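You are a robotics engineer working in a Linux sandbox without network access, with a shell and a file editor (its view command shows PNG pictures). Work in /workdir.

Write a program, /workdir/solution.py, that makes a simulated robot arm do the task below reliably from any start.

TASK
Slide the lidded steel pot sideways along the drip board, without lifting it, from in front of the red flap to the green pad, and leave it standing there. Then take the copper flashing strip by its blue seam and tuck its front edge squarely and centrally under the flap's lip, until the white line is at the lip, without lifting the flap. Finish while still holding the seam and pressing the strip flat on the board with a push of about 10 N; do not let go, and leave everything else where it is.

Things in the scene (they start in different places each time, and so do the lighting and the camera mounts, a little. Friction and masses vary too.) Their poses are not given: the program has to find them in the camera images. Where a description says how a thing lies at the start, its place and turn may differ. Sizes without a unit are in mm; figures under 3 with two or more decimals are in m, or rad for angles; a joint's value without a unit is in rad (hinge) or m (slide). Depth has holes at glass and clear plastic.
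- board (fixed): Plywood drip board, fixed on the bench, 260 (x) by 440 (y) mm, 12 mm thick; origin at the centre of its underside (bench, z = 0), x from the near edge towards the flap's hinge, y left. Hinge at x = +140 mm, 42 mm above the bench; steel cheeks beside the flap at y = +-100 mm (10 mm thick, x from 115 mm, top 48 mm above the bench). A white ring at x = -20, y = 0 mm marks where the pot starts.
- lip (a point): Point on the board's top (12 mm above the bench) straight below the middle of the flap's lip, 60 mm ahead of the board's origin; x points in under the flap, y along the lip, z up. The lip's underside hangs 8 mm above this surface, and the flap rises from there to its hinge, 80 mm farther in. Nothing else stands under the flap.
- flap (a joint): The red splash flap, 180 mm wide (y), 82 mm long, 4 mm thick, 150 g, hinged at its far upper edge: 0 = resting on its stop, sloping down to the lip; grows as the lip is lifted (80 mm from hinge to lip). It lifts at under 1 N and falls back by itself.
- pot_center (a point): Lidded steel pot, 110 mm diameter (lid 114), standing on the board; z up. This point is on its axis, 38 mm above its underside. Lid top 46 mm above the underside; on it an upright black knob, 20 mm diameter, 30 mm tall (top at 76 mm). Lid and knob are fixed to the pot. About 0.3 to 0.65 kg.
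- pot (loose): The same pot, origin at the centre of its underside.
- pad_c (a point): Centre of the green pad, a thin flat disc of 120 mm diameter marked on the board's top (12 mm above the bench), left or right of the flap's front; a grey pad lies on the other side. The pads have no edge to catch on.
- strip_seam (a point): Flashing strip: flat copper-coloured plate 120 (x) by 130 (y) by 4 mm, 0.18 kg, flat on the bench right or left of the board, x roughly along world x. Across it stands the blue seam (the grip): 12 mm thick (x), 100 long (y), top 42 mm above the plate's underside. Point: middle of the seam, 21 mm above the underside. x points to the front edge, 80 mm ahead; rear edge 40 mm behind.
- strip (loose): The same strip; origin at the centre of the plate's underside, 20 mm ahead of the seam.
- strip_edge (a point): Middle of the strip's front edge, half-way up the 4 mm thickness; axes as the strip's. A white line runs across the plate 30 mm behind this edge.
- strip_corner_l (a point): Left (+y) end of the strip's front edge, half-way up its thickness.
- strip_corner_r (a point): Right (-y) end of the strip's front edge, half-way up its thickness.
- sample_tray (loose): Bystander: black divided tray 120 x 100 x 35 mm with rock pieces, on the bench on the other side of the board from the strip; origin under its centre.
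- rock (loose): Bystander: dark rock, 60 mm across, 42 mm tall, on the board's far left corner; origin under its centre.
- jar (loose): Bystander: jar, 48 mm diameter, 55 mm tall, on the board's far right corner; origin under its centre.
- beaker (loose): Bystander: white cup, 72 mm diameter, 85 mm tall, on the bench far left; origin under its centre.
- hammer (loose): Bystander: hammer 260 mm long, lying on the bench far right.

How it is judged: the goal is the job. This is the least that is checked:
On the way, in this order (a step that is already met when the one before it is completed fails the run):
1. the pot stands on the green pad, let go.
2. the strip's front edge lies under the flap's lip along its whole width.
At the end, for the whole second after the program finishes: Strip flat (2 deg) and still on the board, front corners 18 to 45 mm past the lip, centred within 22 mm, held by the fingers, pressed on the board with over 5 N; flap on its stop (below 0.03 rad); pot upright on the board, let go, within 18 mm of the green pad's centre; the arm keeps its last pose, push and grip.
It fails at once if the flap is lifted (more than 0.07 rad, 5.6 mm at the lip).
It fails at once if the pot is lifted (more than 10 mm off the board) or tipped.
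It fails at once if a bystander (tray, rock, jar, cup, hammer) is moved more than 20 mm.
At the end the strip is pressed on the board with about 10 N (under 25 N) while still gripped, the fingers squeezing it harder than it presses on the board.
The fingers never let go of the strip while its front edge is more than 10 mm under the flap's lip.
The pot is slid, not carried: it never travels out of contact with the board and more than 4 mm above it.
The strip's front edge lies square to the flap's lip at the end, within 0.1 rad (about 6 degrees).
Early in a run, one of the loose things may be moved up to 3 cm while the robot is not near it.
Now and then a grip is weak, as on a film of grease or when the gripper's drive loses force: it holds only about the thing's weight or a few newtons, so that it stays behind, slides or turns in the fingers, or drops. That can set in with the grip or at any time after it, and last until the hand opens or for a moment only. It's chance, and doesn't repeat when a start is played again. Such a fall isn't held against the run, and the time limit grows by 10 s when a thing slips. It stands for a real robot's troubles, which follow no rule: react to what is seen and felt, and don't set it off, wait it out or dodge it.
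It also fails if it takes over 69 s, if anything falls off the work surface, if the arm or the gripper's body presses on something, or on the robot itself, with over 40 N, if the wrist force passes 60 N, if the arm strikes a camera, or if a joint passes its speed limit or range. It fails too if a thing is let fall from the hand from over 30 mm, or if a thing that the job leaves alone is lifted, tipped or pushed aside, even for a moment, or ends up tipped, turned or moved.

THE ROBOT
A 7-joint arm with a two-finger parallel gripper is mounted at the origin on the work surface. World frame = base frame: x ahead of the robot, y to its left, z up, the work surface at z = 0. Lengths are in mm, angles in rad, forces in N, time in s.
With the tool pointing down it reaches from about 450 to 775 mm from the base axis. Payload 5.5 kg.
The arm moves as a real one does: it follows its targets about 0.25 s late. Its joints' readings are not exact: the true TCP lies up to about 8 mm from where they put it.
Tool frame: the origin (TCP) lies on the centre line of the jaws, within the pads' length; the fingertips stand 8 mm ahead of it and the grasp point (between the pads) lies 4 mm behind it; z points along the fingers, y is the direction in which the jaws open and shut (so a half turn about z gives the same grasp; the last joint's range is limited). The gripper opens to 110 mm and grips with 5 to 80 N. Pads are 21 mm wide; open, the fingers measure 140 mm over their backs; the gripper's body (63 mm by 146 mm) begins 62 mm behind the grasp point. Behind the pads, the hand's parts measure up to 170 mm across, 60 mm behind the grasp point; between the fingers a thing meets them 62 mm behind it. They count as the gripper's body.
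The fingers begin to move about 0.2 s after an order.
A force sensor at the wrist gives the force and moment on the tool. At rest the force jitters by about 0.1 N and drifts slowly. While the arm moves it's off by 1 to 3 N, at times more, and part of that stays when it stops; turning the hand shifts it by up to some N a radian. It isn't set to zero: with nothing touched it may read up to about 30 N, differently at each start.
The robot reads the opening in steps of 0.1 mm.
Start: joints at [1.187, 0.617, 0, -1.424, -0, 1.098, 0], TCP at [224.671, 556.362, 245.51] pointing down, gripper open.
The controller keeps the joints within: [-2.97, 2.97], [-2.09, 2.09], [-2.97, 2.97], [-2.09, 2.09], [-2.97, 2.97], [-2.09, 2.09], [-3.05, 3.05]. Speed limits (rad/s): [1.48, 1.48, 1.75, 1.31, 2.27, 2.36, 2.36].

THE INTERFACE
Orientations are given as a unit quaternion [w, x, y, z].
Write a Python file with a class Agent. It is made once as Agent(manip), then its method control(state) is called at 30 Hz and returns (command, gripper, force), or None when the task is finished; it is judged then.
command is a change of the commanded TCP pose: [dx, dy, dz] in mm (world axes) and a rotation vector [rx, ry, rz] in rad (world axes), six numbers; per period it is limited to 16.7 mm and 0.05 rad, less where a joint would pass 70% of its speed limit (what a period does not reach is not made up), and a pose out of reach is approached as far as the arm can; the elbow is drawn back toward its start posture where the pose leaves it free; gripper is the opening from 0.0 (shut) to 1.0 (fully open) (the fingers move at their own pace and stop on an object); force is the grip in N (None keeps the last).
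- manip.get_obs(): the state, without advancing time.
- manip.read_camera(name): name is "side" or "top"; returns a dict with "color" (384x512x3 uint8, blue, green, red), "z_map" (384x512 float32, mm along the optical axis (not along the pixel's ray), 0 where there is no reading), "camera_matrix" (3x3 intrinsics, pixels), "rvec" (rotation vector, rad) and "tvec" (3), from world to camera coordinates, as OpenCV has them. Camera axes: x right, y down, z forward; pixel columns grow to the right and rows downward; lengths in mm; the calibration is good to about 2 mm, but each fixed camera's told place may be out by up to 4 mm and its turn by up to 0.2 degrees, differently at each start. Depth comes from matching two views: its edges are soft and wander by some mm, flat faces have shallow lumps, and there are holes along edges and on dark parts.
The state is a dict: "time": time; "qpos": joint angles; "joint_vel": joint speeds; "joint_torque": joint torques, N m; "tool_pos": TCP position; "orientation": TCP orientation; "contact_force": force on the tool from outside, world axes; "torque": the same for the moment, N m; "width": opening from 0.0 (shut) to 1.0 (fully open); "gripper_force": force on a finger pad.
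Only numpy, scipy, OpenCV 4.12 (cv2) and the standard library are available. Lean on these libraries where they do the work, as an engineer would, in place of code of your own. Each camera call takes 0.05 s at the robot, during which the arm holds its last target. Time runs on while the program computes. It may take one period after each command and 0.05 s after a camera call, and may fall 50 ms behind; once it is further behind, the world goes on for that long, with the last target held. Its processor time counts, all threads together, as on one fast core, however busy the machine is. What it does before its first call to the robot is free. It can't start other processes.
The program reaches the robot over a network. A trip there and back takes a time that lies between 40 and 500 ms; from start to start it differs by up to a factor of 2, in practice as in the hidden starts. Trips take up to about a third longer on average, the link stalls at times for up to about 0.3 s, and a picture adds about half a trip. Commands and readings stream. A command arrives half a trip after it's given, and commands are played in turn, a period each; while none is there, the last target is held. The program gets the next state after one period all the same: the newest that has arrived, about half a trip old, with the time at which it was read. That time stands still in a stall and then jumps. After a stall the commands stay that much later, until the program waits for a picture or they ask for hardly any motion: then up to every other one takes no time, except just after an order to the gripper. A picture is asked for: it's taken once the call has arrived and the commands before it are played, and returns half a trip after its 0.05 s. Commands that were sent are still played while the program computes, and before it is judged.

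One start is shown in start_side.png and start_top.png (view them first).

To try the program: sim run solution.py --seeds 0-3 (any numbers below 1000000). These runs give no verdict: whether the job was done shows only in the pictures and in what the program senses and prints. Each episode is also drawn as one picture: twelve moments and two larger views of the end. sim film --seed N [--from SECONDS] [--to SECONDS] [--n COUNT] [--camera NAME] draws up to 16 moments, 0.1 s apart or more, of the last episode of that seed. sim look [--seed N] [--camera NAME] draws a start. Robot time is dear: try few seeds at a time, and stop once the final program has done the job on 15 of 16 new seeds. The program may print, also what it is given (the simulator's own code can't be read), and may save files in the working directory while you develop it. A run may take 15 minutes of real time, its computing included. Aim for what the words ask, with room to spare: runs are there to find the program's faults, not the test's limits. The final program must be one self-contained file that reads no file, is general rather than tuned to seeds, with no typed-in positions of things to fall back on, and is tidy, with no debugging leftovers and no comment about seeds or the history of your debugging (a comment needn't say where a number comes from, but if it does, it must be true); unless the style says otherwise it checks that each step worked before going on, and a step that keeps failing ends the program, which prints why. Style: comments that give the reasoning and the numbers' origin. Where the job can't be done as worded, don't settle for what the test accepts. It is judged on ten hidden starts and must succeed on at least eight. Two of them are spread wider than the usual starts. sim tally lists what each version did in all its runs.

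View /workdir/start_side.png

View /workdir/start_top.png

```bash
cd /workdir; ls -la; sim --help; sim run --help; sim look --help; sim film --help; python3 -V; nproc
```

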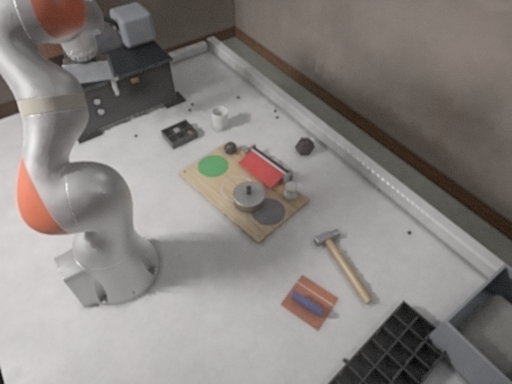

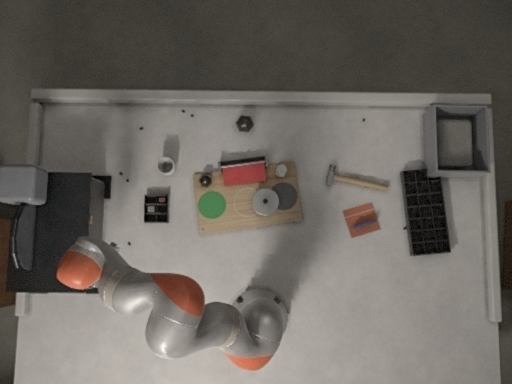

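```text
total 484
drwxr-xr-x  3 agent agent   4096 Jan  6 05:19 .
drwxr-xr-x 23 root  root    4096 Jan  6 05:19 ..
drwxr-xr-x  2 agent agent   4096 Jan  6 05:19 pics
-rw-r--r--  1 agent agent 241827 Jan  1  1970 start_side.png
-rw-r--r--  1 agent agent 237150 Jan  1  1970 start_top.png
usage: sim [-h] {run,look,film,tally} ...

positional arguments:
  {run,look,film,tally}

options:
  -h, --help            show this help message and exit
usage: sim run [-h] [--seeds SEEDS] [--film] program

positional arguments:
  program

options:
  -h, --help     show this help message and exit
  --seeds SEEDS
  --film
usage: sim look [-h] [--seed SEED] [--camera CAMERA]

options:
  -h, --help       show this help message and exit
  --seed SEED
  --camera CAMERA
usage: sim film [-h] [--seed SEED] [--from START] [--to STOP] [--n N]
                [--camera CAMERA]

options:
  -h, --help       show this help message and exit
  --seed SEED
  --from START
  --to STOP
  --n N
  --camera CAMERA
Python 3.13.15
4
```

```bash
cd /workdir; cat > cap.py <<'E'
import numpy as np, pickle, os, time
class Agent:
    def __init__(s,m):
        s.m=m; s.n=0; s.d={'obs':[], 'im':[]}
    def control(s,st):
        s.n+=1
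        s.d['obs'].append(st)
        if s.n in (2,4,6):
            t=s.m.get_obs()['time']
            s.d['im'].append({c:s.m.read_camera(c) for c in ('top','side')})
            print(t,s.m.get_obs()['time'])
        if s.n==10:
            print(st)
            os.makedirs('data',exist_ok=True)
            pickle.dump(s.d,open('data/cap%02d.pkl'%len(os.listdir('data')),'wb'))
            return None
        return np.zeros(6),1.0,None
E
time sim run cap.py --seeds 0-5; ls data pics; sim tally
python3 -c "
import cv2
for n,b in (('top',(130,130,400,260)),('side',(150,90,390,340))):
    im=cv2.imread(f'start_{n}.png')[b[1]:b[3],b[0]:b[2]]
    cv2.imwrite(f'z_{n}.png',cv2.resize(im,None,fx=5,fy=5,interpolation=cv2.INTER_CUBIC))
"
```

View /workdir/z_top.png

View /workdir/z_side.png

```text
seed 0: ran (2.65 s)
  peaks (forces smoothed over 0.04 s; joint_speed as a share of its limit): {'wrist_N': 0.02, 'joint_speed': 0.0}
  printed:
    0.0 0.3667
    0.4333 0.7167
    0.8083 1.1333
    {'time': 1.275, 'qpos': array([ 1.18700159e+00,  6.17303353e-01, -8.22007420e-07, -1.42440177e+00,
           -1.21322238e-06,  1.09830137e+00,  1.01471759e-06]), 'joint_vel': array([-0.00037035, -0.00019154,  0.00069967, -0.00021376, -0.00030938,
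            0.00036738, -0.0002992 ]), 'joint_torque': array([-3.52312881e-02, -6.03520344e+01, -4.79244136e-01,  2.47199360e+01,
           -6.34720860e-01, -1.01298842e-01,  2.51528280e-02]), 'tool_pos': array([224.67014382, 556.36072904, 245.50758997]), 'orientation': array([ 6.57889046e-04, -5.59265915e-01,  8.28987941e-01,  4.42898160e-04]), 'contact_force': array([  3.64627284,   6.8957317 , -11.61610168]), 'torque': array([ 0.31521264, -0.04180336,  0.07844629]), 'gripper_force': 0.0, 'width': 0.9995294117647059}
seed 1: ran (2.52 s)
  peaks (forces smoothed over 0.04 s; joint_speed as a share of its limit): {'wrist_N': 0.02, 'joint_speed': 0.0}
  printed:
    0.0 0.2917
    0.3583 0.6417
    0.7167 1.0167
    {'time': 1.1417, 'qpos': array([ 1.18699904e+00,  6.17297691e-01,  3.73222838e-06, -1.42440328e+00,
            6.26822472e-06,  1.09830038e+00,  4.70930461e-06]), 'joint_vel': array([ 0.00060712,  0.00014279,  0.00068219, -0.00114518,  0.00010888,
            0.00043336, -0.00024248]), 'joint_torque': array([ 5.33691605e-02, -6.03490361e+01, -5.06894139e-01,  2.46541027e+01,
           -6.27115329e-01,  3.26352697e-02, -1.48192731e-02]), 'tool_pos': array([224.66759902, 556.36200388, 245.51044636]), 'orientation': array([ 6.57417230e-04, -5.59263456e-01,  8.28989598e-01,  4.48191799e-04]), 'contact_force': array([ 0.9248487 , -6.65905374, -3.08742315]), 'torque': array([ 0.00618567, -0.03291939,  0.07278947]), 'gripper_force': 0.0, 'width': 0.9995294117647059}
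seed 2: ran (2.57 s)
  peaks (forces smoothed over 0.04 s; joint_speed as a share of its limit): {'wrist_N': 0.02, 'joint_speed': 0.0}
  printed:
    0.0 0.35
    0.425 0.7
    0.775 1.0667
    {'time': 1.2, 'qpos': array([ 1.18699966e+00,  6.17299839e-01,  1.62609361e-06, -1.42440310e+00,
           -4.87902407e-06,  1.09830159e+00, -2.43484380e-06]), 'joint_vel': array([ 9.00175884e-05, -2.26471691e-04,  1.55209784e-04, -1.93007125e-04,
           -2.56861092e-05,  5.08006190e-04,  5.92919850e-06]), 'joint_torque': array([ 8.45984626e-02, -6.04132193e+01, -3.68985773e-01,  2.46626849e+01,
           -6.27096776e-01,  5.83582388e-02, -4.45157453e-02]), 'tool_pos': array([224.6706924 , 556.36022002, 245.50922328]), 'orientation': array([ 6.59220141e-04, -5.59268061e-01,  8.28986493e-01,  4.42679671e-04]), 'contact_force': array([-0.37608318, -2.4950001 , -9.99467459]), 'torque': array([-0.05814882, -0.13896094,  0.0320143 ]), 'gripper_force': 0.0, 'width': 0.9995294117647059}
seed 3: ran (2.57 s)
  peaks (forces smoothed over 0.04 s; joint_speed as a share of its limit): {'wrist_N': 0.02, 'joint_speed': 0.0}
  printed:
    0.0083 0.3
    0.3583 0.675
    0.7417 1.0583
    {'time': 1.1917, 'qpos': array([ 1.18700007e+00,  6.17294255e-01, -9.68294474e-07, -1.42439816e+00,
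           -1.61971957e-06,  1.09829994e+00,  5.93399342e-07]), 'joint_vel': array([ 0.00038798, -0.00084575, -0.00106162, -0.00089484, -0.00053343,
            0.00072816,  0.00054496]), 'joint_torque': array([-5.23778422e-02, -6.04467635e+01, -4.41300796e-01,  2.46845314e+01,
           -6.44232019e-01,  5.23124351e-02,  1.19922791e-02]), 'tool_pos': array([224.67231395, 556.3631798 , 245.51433702]), 'orientation': array([ 6.63874367e-04, -5.59265483e-01,  8.28988226e-01,  4.46665617e-04]), 'contact_force': array([3.2167875 , 0.11403609, 0.40121189]), 'torque': array([-0.00915272, -0.04026041,  0.02752833]), 'gripper_force': 0.0, 'width': 0.9995294117647059}
seed 4: ran (2.94 s)
  peaks (forces smoothed over 0.04 s; joint_speed as a share of its limit): {'wrist_N': 0.02, 'joint_speed': 0.0}
  printed:
    0.0 0.3917
    0.4583 0.85
    0.9167 1.4
    {'time': 1.5333, 'qpos': array([ 1.18699950e+00,  6.17298124e-01, -5.94547468e-07, -1.42439791e+00,
            1.59116570e-06,  1.09830333e+00,  3.48718281e-06]), 'joint_vel': array([ 1.05239706e-03, -1.86574960e-04,  5.69606784e-04, -6.69680991e-05,
           -3.00398585e-04, -9.10366140e-04, -4.72603333e-04]), 'joint_torque': array([-4.65130664e-03, -6.03987224e+01, -5.47822963e-01,  2.46991768e+01,
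           -6.24053850e-01,  1.71001359e-02, -6.34250869e-02]), 'tool_pos': array([224.67123462, 556.36225436, 245.51210343]), 'orientation': array([ 6.60109091e-04, -5.59263571e-01,  8.28989520e-01,  4.45982315e-04]), 'contact_force': array([-8.17258151, -0.71748088, -2.48142675]), 'torque': array([-0.03835132,  0.24079684,  0.09981122]), 'gripper_force': 0.0, 'width': 0.9995294117647059}
seed 5: ran (2.67 s)
  peaks (forces smoothed over 0.04 s; joint_speed as a share of its limit): {'wrist_N': 0.02, 'joint_speed': 0.0}
  printed:
    0.0083 0.4667
    0.5333 0.8167
    0.8917 1.175
    {'time': 1.3083, 'qpos': array([ 1.18699802e+00,  6.17301892e-01, -2.25348688e-06, -1.42440256e+00,
           -9.45146614e-07,  1.09830149e+00,  2.14421108e-06]), 'joint_vel': array([ 0.00026775,  0.00161774, -0.00018735, -0.00011339, -0.00025148,
           -0.00083436,  0.00032779]), 'joint_torque': array([-3.38774501e-02, -6.04105236e+01, -4.38239614e-01,  2.46163811e+01,
           -6.16990538e-01, -2.61435332e-02, -1.00744341e-01]), 'tool_pos': array([224.6727196 , 556.35944496, 245.50818528]), 'orientation': array([ 6.58283056e-04, -5.59263435e-01,  8.28989615e-01,  4.42806520e-04]), 'contact_force': array([ 1.44286641, -8.13044343, -1.68007597]), 'torque': array([-0.52331905, -0.03234065, -0.34305592]), 'gripper_force': 0.0, 'width': 0.9995294117647059}
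seed 0 drawn, picture: /workdir/pics/film_6_0.png
seed 1 drawn, picture: /workdir/pics/film_6_1.png
seed 2 drawn, picture: /workdir/pics/film_6_2.png
seed 3 drawn, picture: /workdir/pics/film_6_3.png
seed 4 drawn, picture: /workdir/pics/film_6_4.png
seed 5 drawn, picture: /workdir/pics/film_6_5.png
6 run
data:
cap00.pkl
cap01.pkl
cap02.pkl
cap03.pkl
cap04.pkl
cap05.pkl

pics:
film_6_0.png
film_6_1.png
film_6_2.png
film_6_3.png
film_6_4.png
film_6_5.png
version 1, cap.py: 6 runs, on seeds 0-5; peak wrist force 0 N, highest fall 0 mm, largest shift of a thing to be left alone 0 mm
The program as it stands hasn't run.

real	0m11.733s
user	0m0.024s
sys	0m0.016s
```

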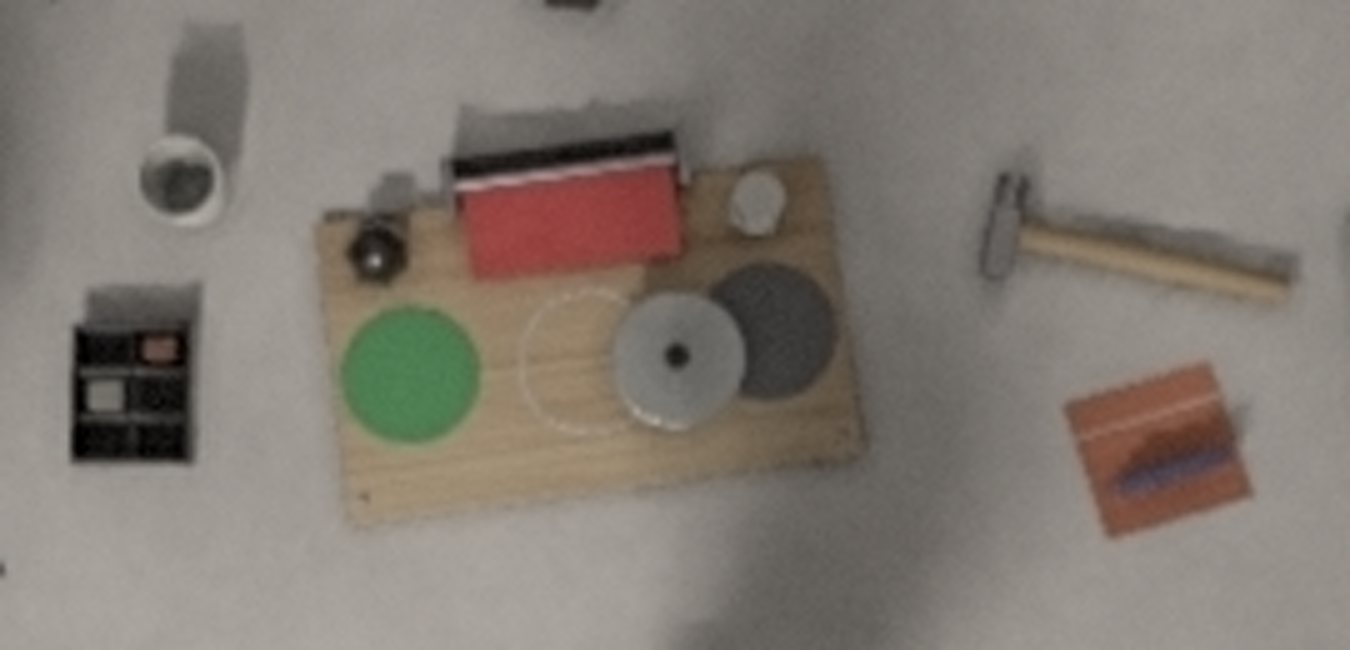

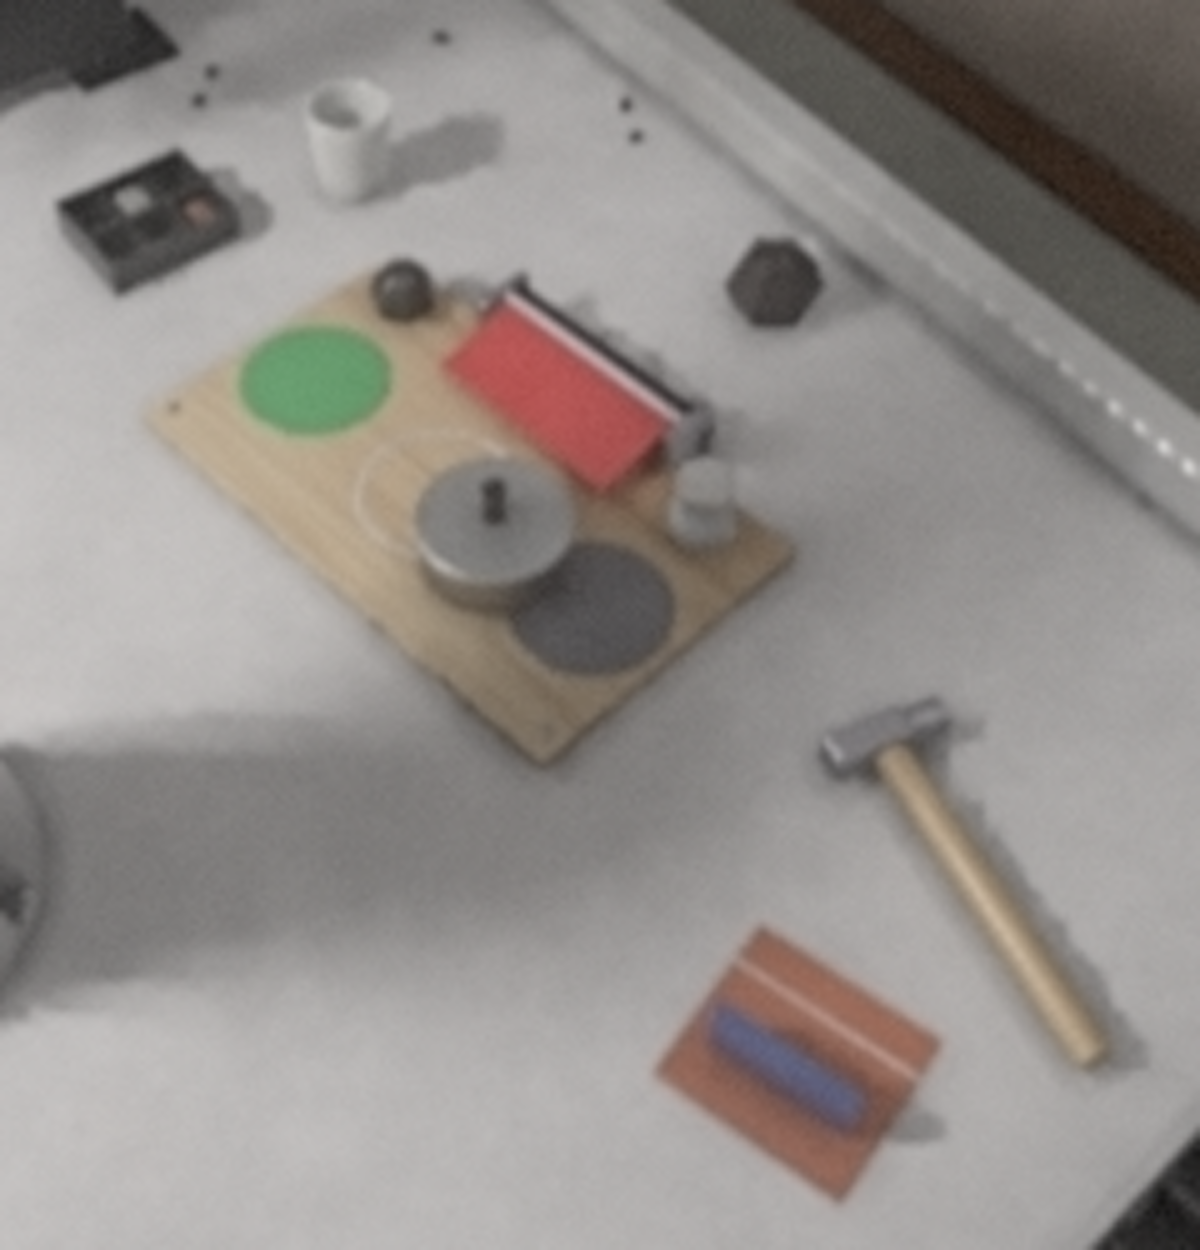

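```bash
cd /workdir; cat > viz.py <<'E'
import numpy as np, cv2, pickle
def load(i): return pickle.load(open('data/cap%02d.pkl'%i,'rb'))
def RT(c): return cv2.Rodrigues(np.array(c['rvec'],float))[0], np.array(c['tvec'],float).ravel()
def cloud(c):
    R,t=RT(c);K=c['camera_matrix'];v,u=np.mgrid[:384,:512];z=c['z_map']
    P=np.stack([(u-K[0,2])/K[0,0]*z,(v-K[1,2])/K[1,1]*z,z],-1)
    W=(P-t)@R; W[z==0]=np.nan; return W
def ortho(c,img,z,x0=200,x1=850,y0=-650,y1=650,s=1.5,interp=cv2.INTER_CUBIC):
    R,t=RT(c);K=c['camera_matrix']
    X,Y=np.meshgrid(np.arange(x1,x0,-s),np.arange(y1,y0,-s),indexing='ij')
    P=np.stack([X,Y,X*0+z],-1)@R.T+t; p=P@K.T; p=(p[...,:2]/p[...,2:]).astype('f')
    return cv2.remap(img,p[...,0],p[...,1],interp)
if __name__=='__main__':
    rows=[];rows2=[]
    for i in range(6):
        d=load(i)['im'][0]
        for n in d:
            R,t=RT(d[n]);print(i,n,(-R.T@t).round(),d[n]['camera_matrix'][[0,1,0,1],[0,1,2,2]].round(1), R[2].round(3))
        rows.append(np.hstack([ortho(d[n],d[n]['color'],12,s=2) for n in d]))
        if i<3: rows2.append(np.hstack([ortho(d[n],cv2.applyColorMap(np.nan_to_num((cloud(d[n])[...,2]+20)*2.2).clip(0,255).astype('u1'),cv2.COLORMAP_TURBO),12,interp=cv2.INTER_NEAREST) for n in d]))
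    cv2.imwrite('o.png',np.vstack(rows));cv2.imwrite('o2.png',np.vstack(rows2))
E
python3 viz.py
```

View /workdir/o.png

View /workdir/o2.png

View /workdir/pics/film_6_0.png

```text
0 top [ 247.  -15. 2123.] [497.6 497.6 261.3 188.2] [ 0.144  0.001 -0.99 ]
0 side [  23. -722. 1058.] [375.3 375.3 260.7 189.9] [ 0.394  0.531 -0.75 ]
1 top [ 262.  -25. 2101.] [497.6 497.6 261.3 188.2] [ 0.139 -0.001 -0.99 ]
1 side [  24. -737. 1043.] [375.3 375.3 260.7 189.9] [ 0.399  0.536 -0.744]
2 top [ 270.  -14. 2128.] [497.6 497.6 261.3 188.2] [ 0.125  0.005 -0.992]
2 side [   3. -715. 1043.] [375.3 375.3 260.7 189.9] [ 0.41   0.524 -0.747]
3 top [ 256.    3. 2126.] [497.6 497.6 261.3 188.2] [ 0.142 -0.014 -0.99 ]
3 side [  19. -719. 1079.] [375.3 375.3 260.7 189.9] [ 0.404  0.512 -0.758]
4 top [ 256.   -3. 2115.] [497.6 497.6 261.3 188.2] [ 0.137 -0.01  -0.991]
4 side [   8. -725. 1062.] [375.3 375.3 260.7 189.9] [ 0.405  0.534 -0.742]
5 top [ 247.  -28. 2128.] [497.6 497.6 261.3 188.2] [ 0.145  0.008 -0.989]
5 side [  39. -748. 1072.] [375.3 375.3 260.7 189.9] [ 0.366  0.541 -0.757]
```

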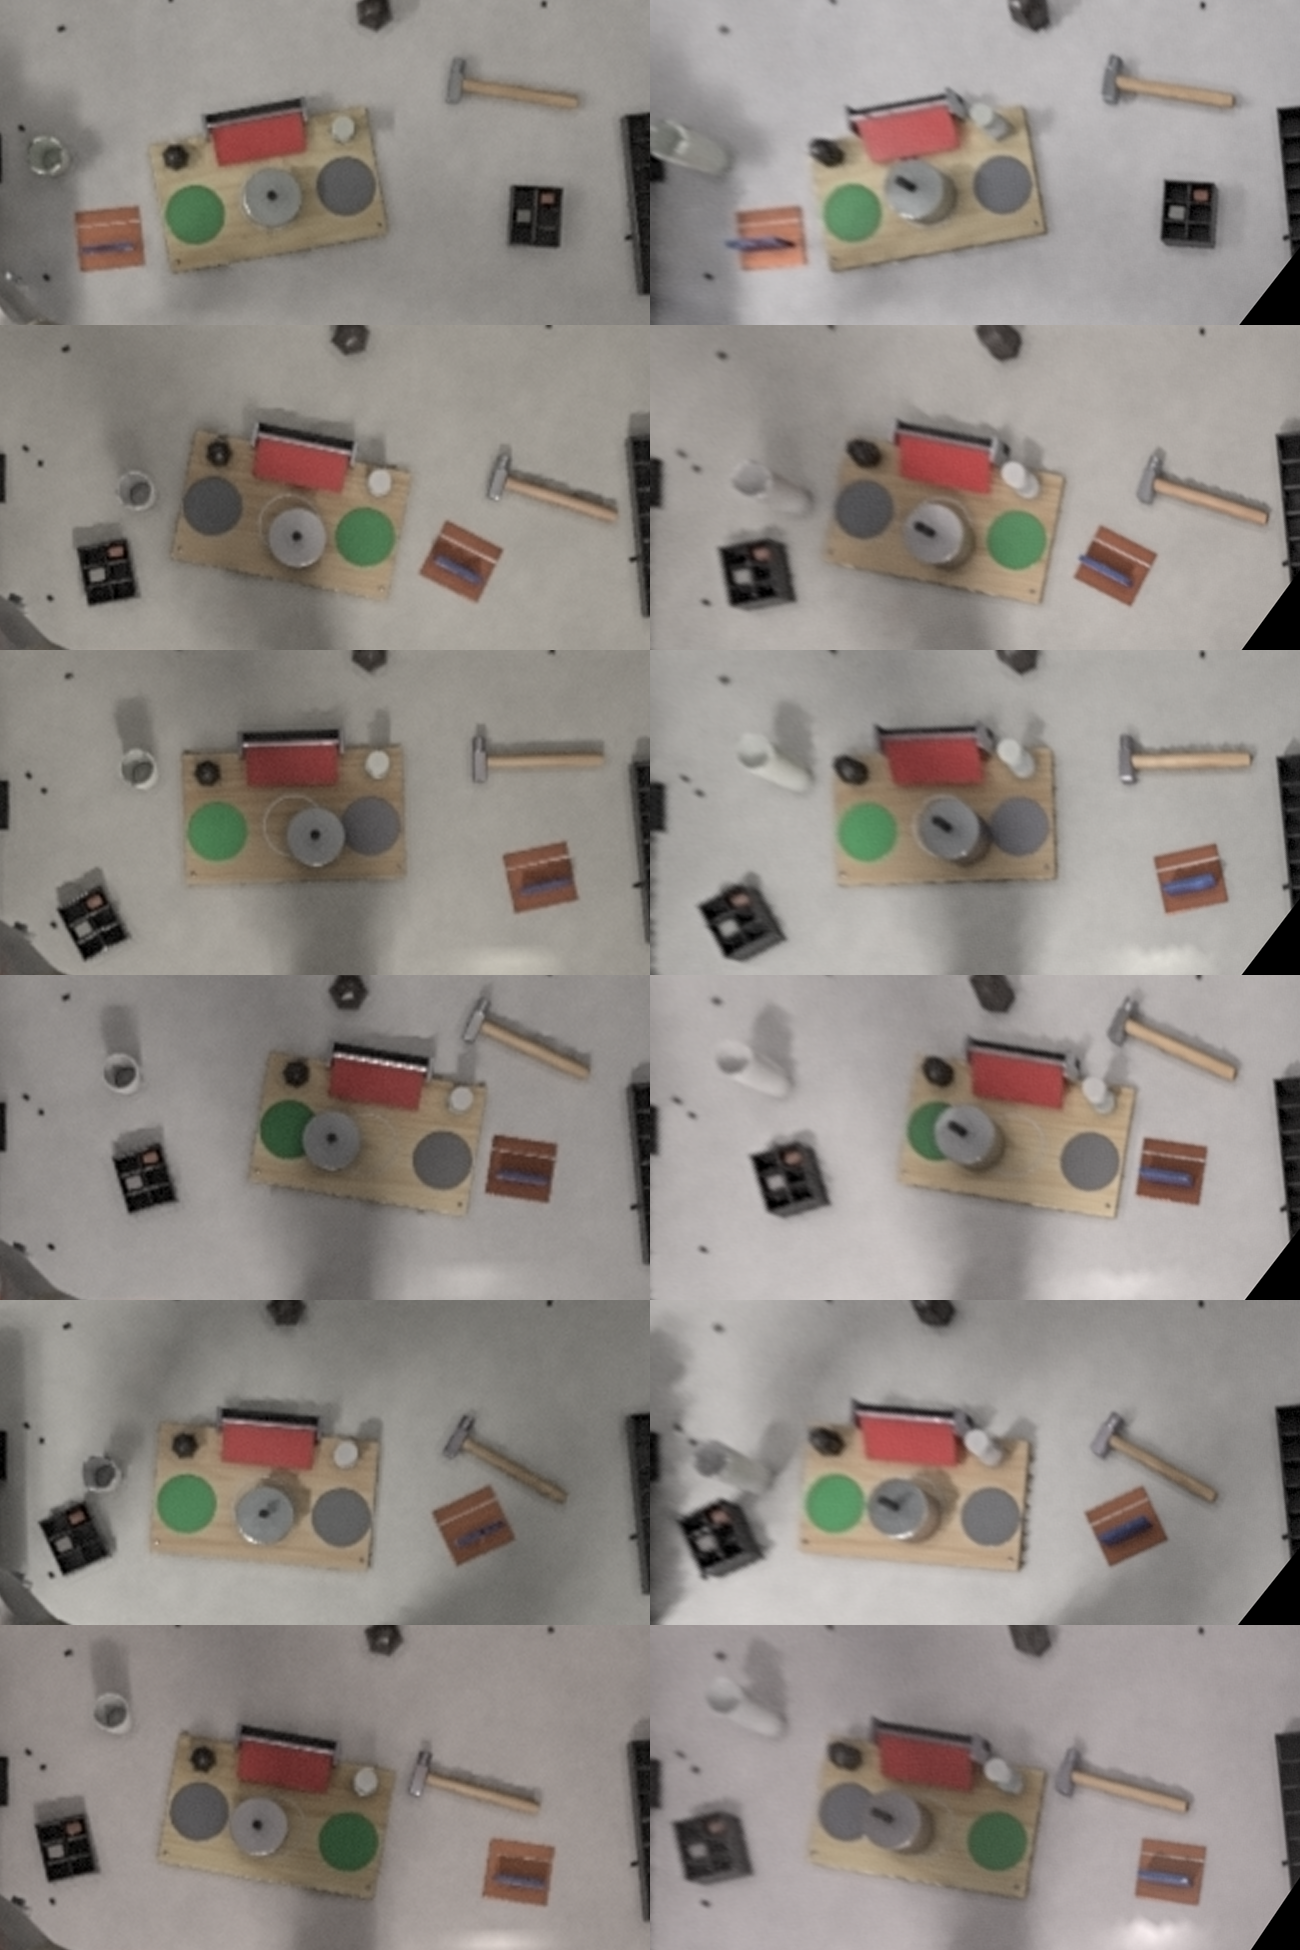

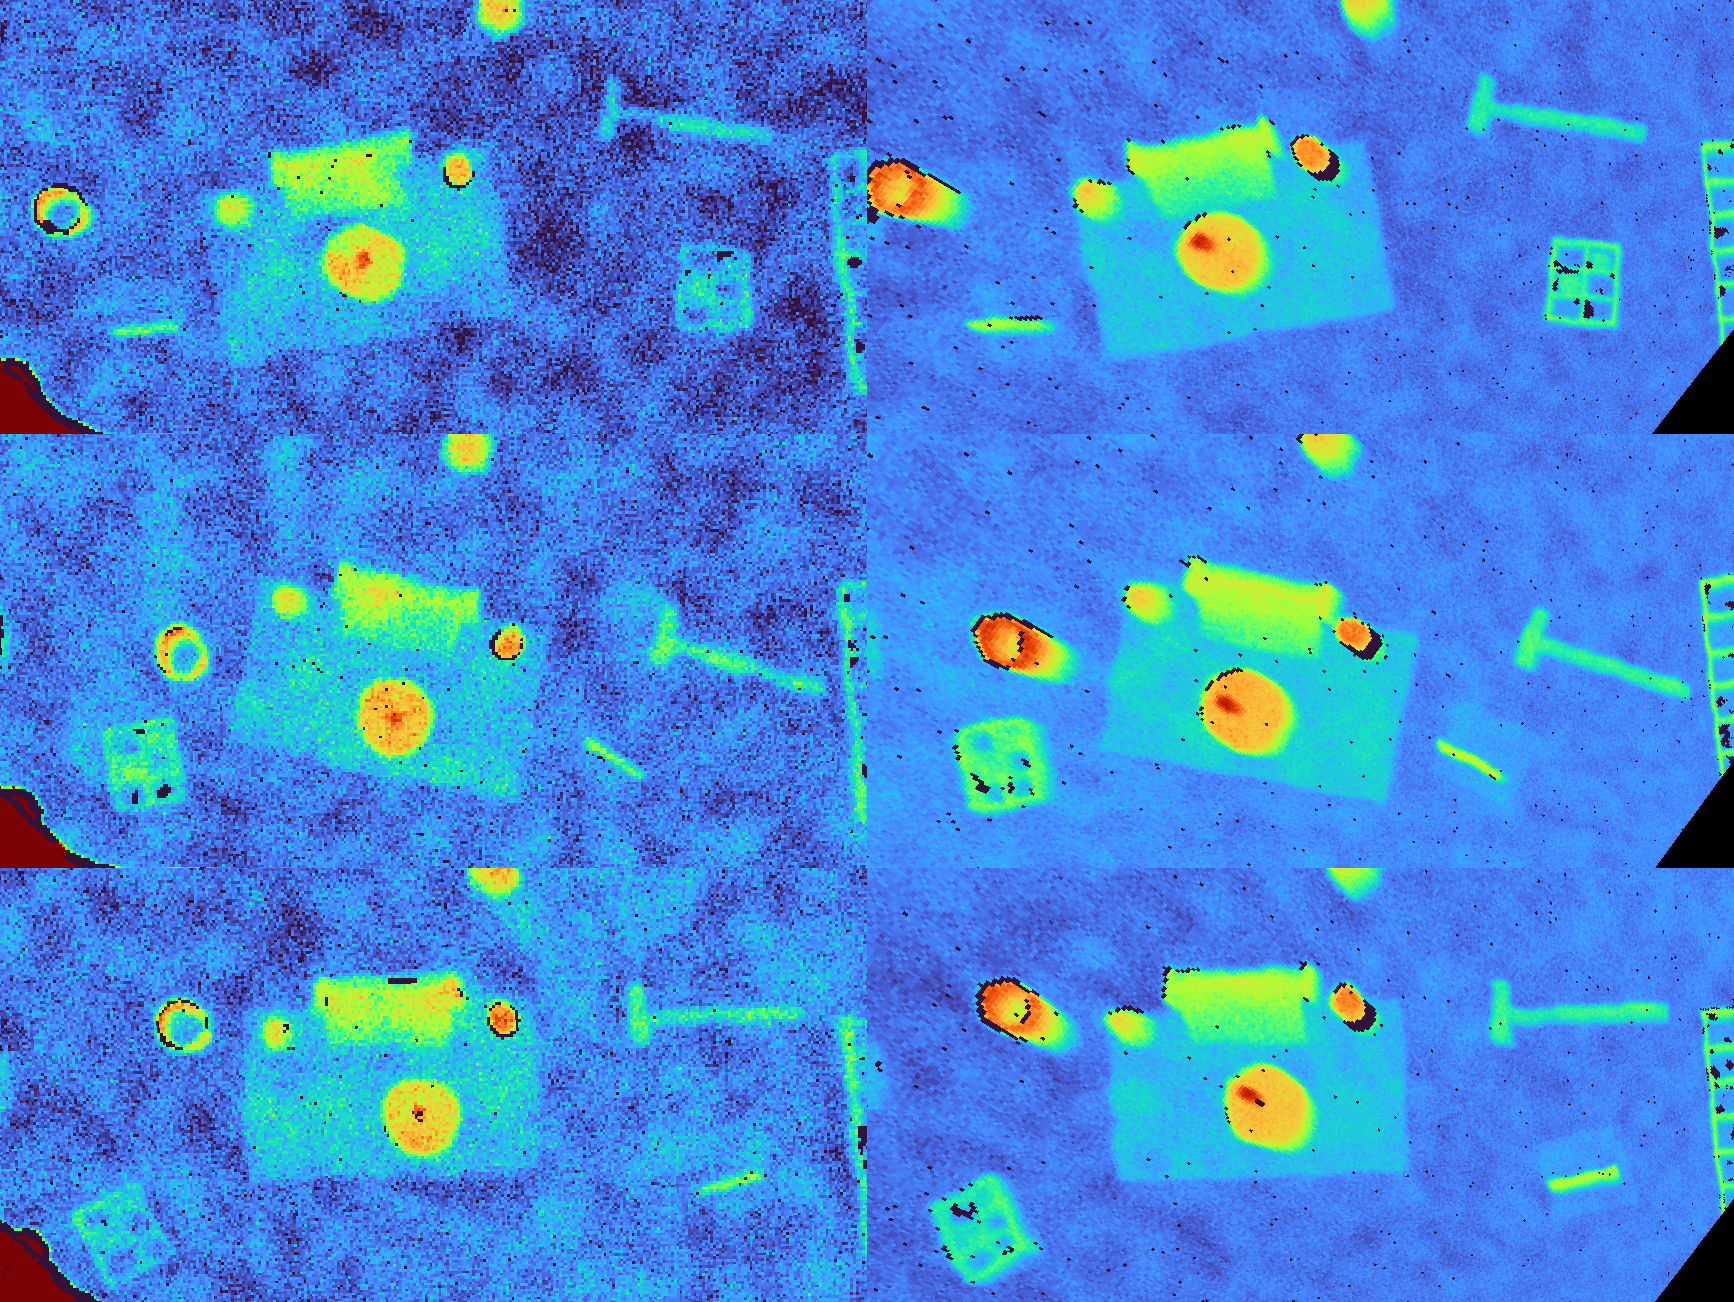

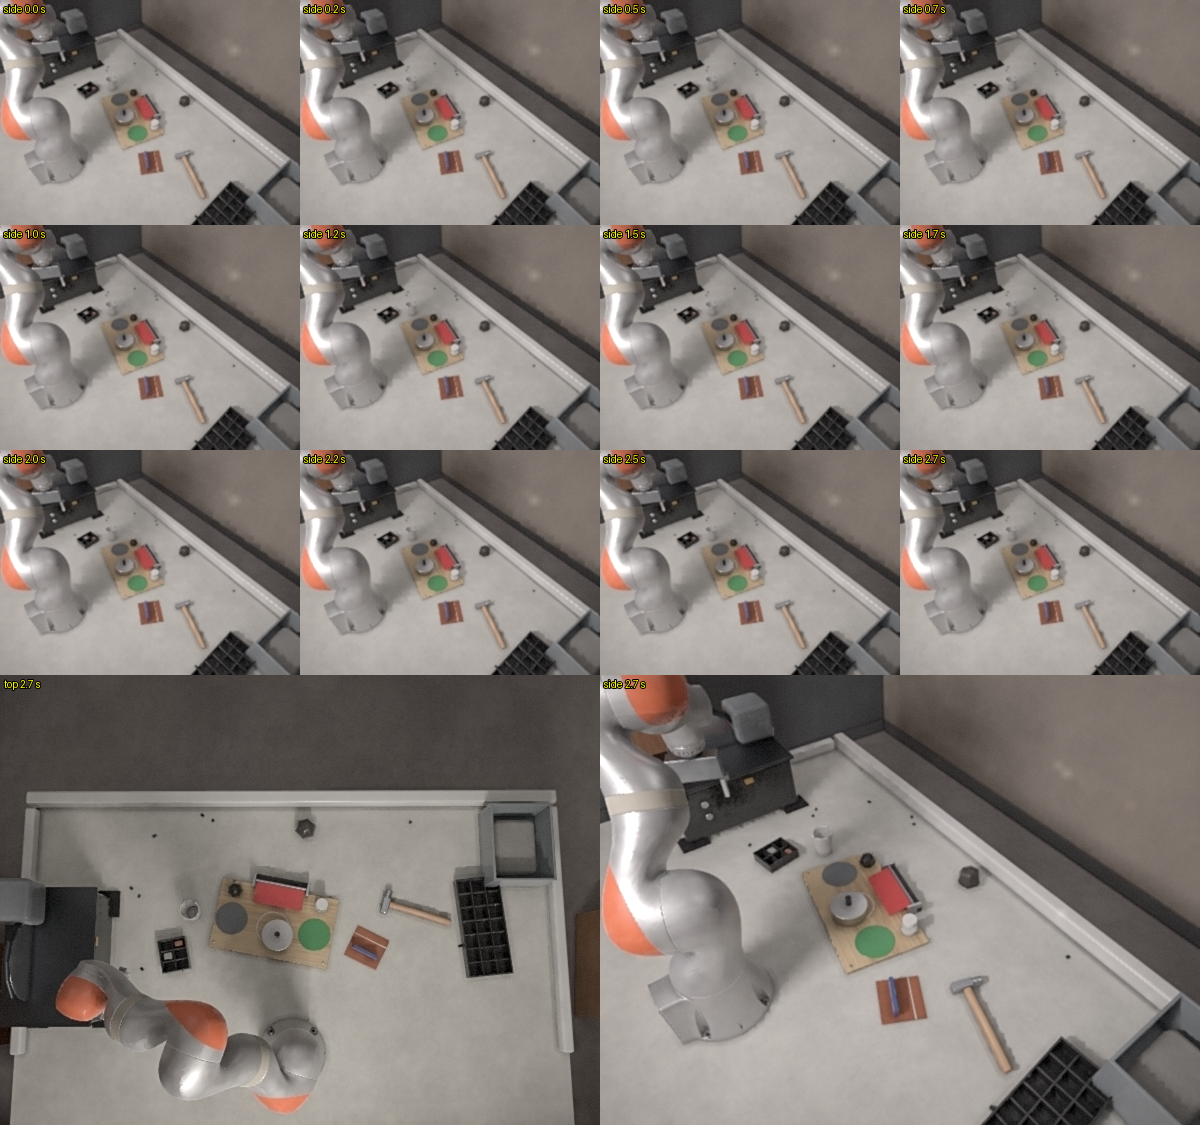

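```bash
cd /workdir; cat > an.py <<'E'
from viz import *
rows=[]
for i in range(6):
    D=load(i)['im']
    row=[]
    for n in ('top','side'):
        for d in D[:2]:
            W=cloud(d[n]).reshape(-1,3); m=(abs(W[:,2])<20)&(W[:,0]>-100)&(W[:,0]<850)&(abs(W[:,1])<650); P=W[m]
            for k in range(4):
                A=np.c_[np.ones(len(P)),P[:,0]-450,P[:,1]]; c=np.linalg.lstsq(A,P[:,2],rcond=None)[0]; r=P[:,2]-A@c; P=P[abs(r)<2.2*r.std()]
            print(i,n,round(c[0],1),np.degrees(c[1:]).round(2),r.std().round(1),np.median(d[n]['color'].reshape(-1,3)[m],0))
        im=d[n]['color'].astype('f'); wb=np.median(im.reshape(-1,3)[m],0); im=im/wb
        s=im.sum(2)+.05
        f=np.dstack([(im[...,1]-im[...,0])/s*3+.3,(im[...,1]-im[...,0])/s*0+.3,(im[...,2]-im[...,1])/s*2+.3])
        row.append(ortho(d[n],(f.clip(0,1)*255).astype('u1'),12,s=2))
        if n=='top':
            a=(im[...,2]-im[...,1])/s; b=(im[...,1]-im[...,0])/s
            rows.append(np.c_[a.ravel(),b.ravel()][(W[:,2]<70)&(W[:,0]>250)&(W[:,0]<750)&(abs(W[:,1])<600)])
X=np.vstack(rows);H=np.histogram2d(X[:,1],X[:,0],bins=[120,200],range=[[-.3,.3],[-.4,.6]])[0]
im=cv2.applyColorMap((np.log1p(H)*45).clip(0,255).astype('u1'),cv2.COLORMAP_TURBO)
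im=cv2.resize(im,None,fx=5,fy=5,interpolation=0);im[::100]=255;im[:,::100]=255
cv2.imwrite('o.png',im)
E
python3 an.py
```

View /workdir/o.png

```text
0 top -4.8 [-0.    0.23] 6.7 [134. 140. 144.]
0 top -4.7 [0.03 0.25] 6.7 [134. 140. 144.]
0 side -2.4 [-0.07  0.  ] 2.5 [164. 164. 168.]
0 side -2.3 [-0.05  0.  ] 2.5 [164. 164. 168.]
1 top -0.9 [0.02 0.17] 6.8 [142. 150. 154.]
1 top -0.8 [0.01 0.13] 6.6 [142. 149. 154.]
1 side 0.7 [-0.18  0.1 ] 2.4 [163. 168. 174.]
1 side 0.8 [-0.17  0.11] 2.4 [163. 168. 174.]
2 top -0.3 [ 0.11 -0.16] 6.9 [138. 145. 149.]
2 top -0.7 [ 0.04 -0.15] 6.8 [138. 145. 149.]
2 side -2.4 [ 0.06 -0.2 ] 2.4 [167. 171. 174.]
2 side -2.4 [ 0.04 -0.2 ] 2.4 [167. 171. 174.]
3 top 3.3 [ 0.27 -0.01] 6.6 [142. 144. 149.]
3 top 3.1 [0.29 0.02] 6.7 [142. 144. 149.]
3 side 2.8 [0.24 0.07] 2.5 [176. 178. 184.]
3 side 2.9 [0.26 0.08] 2.6 [176. 178. 183.]
4 top 2.3 [0.13 0.06] 6.8 [126. 133. 136.]
4 top 2.0 [0.03 0.07] 6.7 [126. 133. 136.]
4 side 0.6 [0.05 0.12] 2.4 [143. 147. 150.]
4 side 0.5 [0.06 0.13] 2.5 [143. 147. 150.]
5 top 0.6 [-0.08  0.07] 7.0 [140. 144. 152.]
5 top 0.7 [-0.09  0.13] 6.9 [140. 144. 152.]
5 side -1.0 [-0.06  0.15] 2.5 [161. 161. 169.]
5 side -1.0 [-0.04  0.14] 2.5 [161. 161. 169.]
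```

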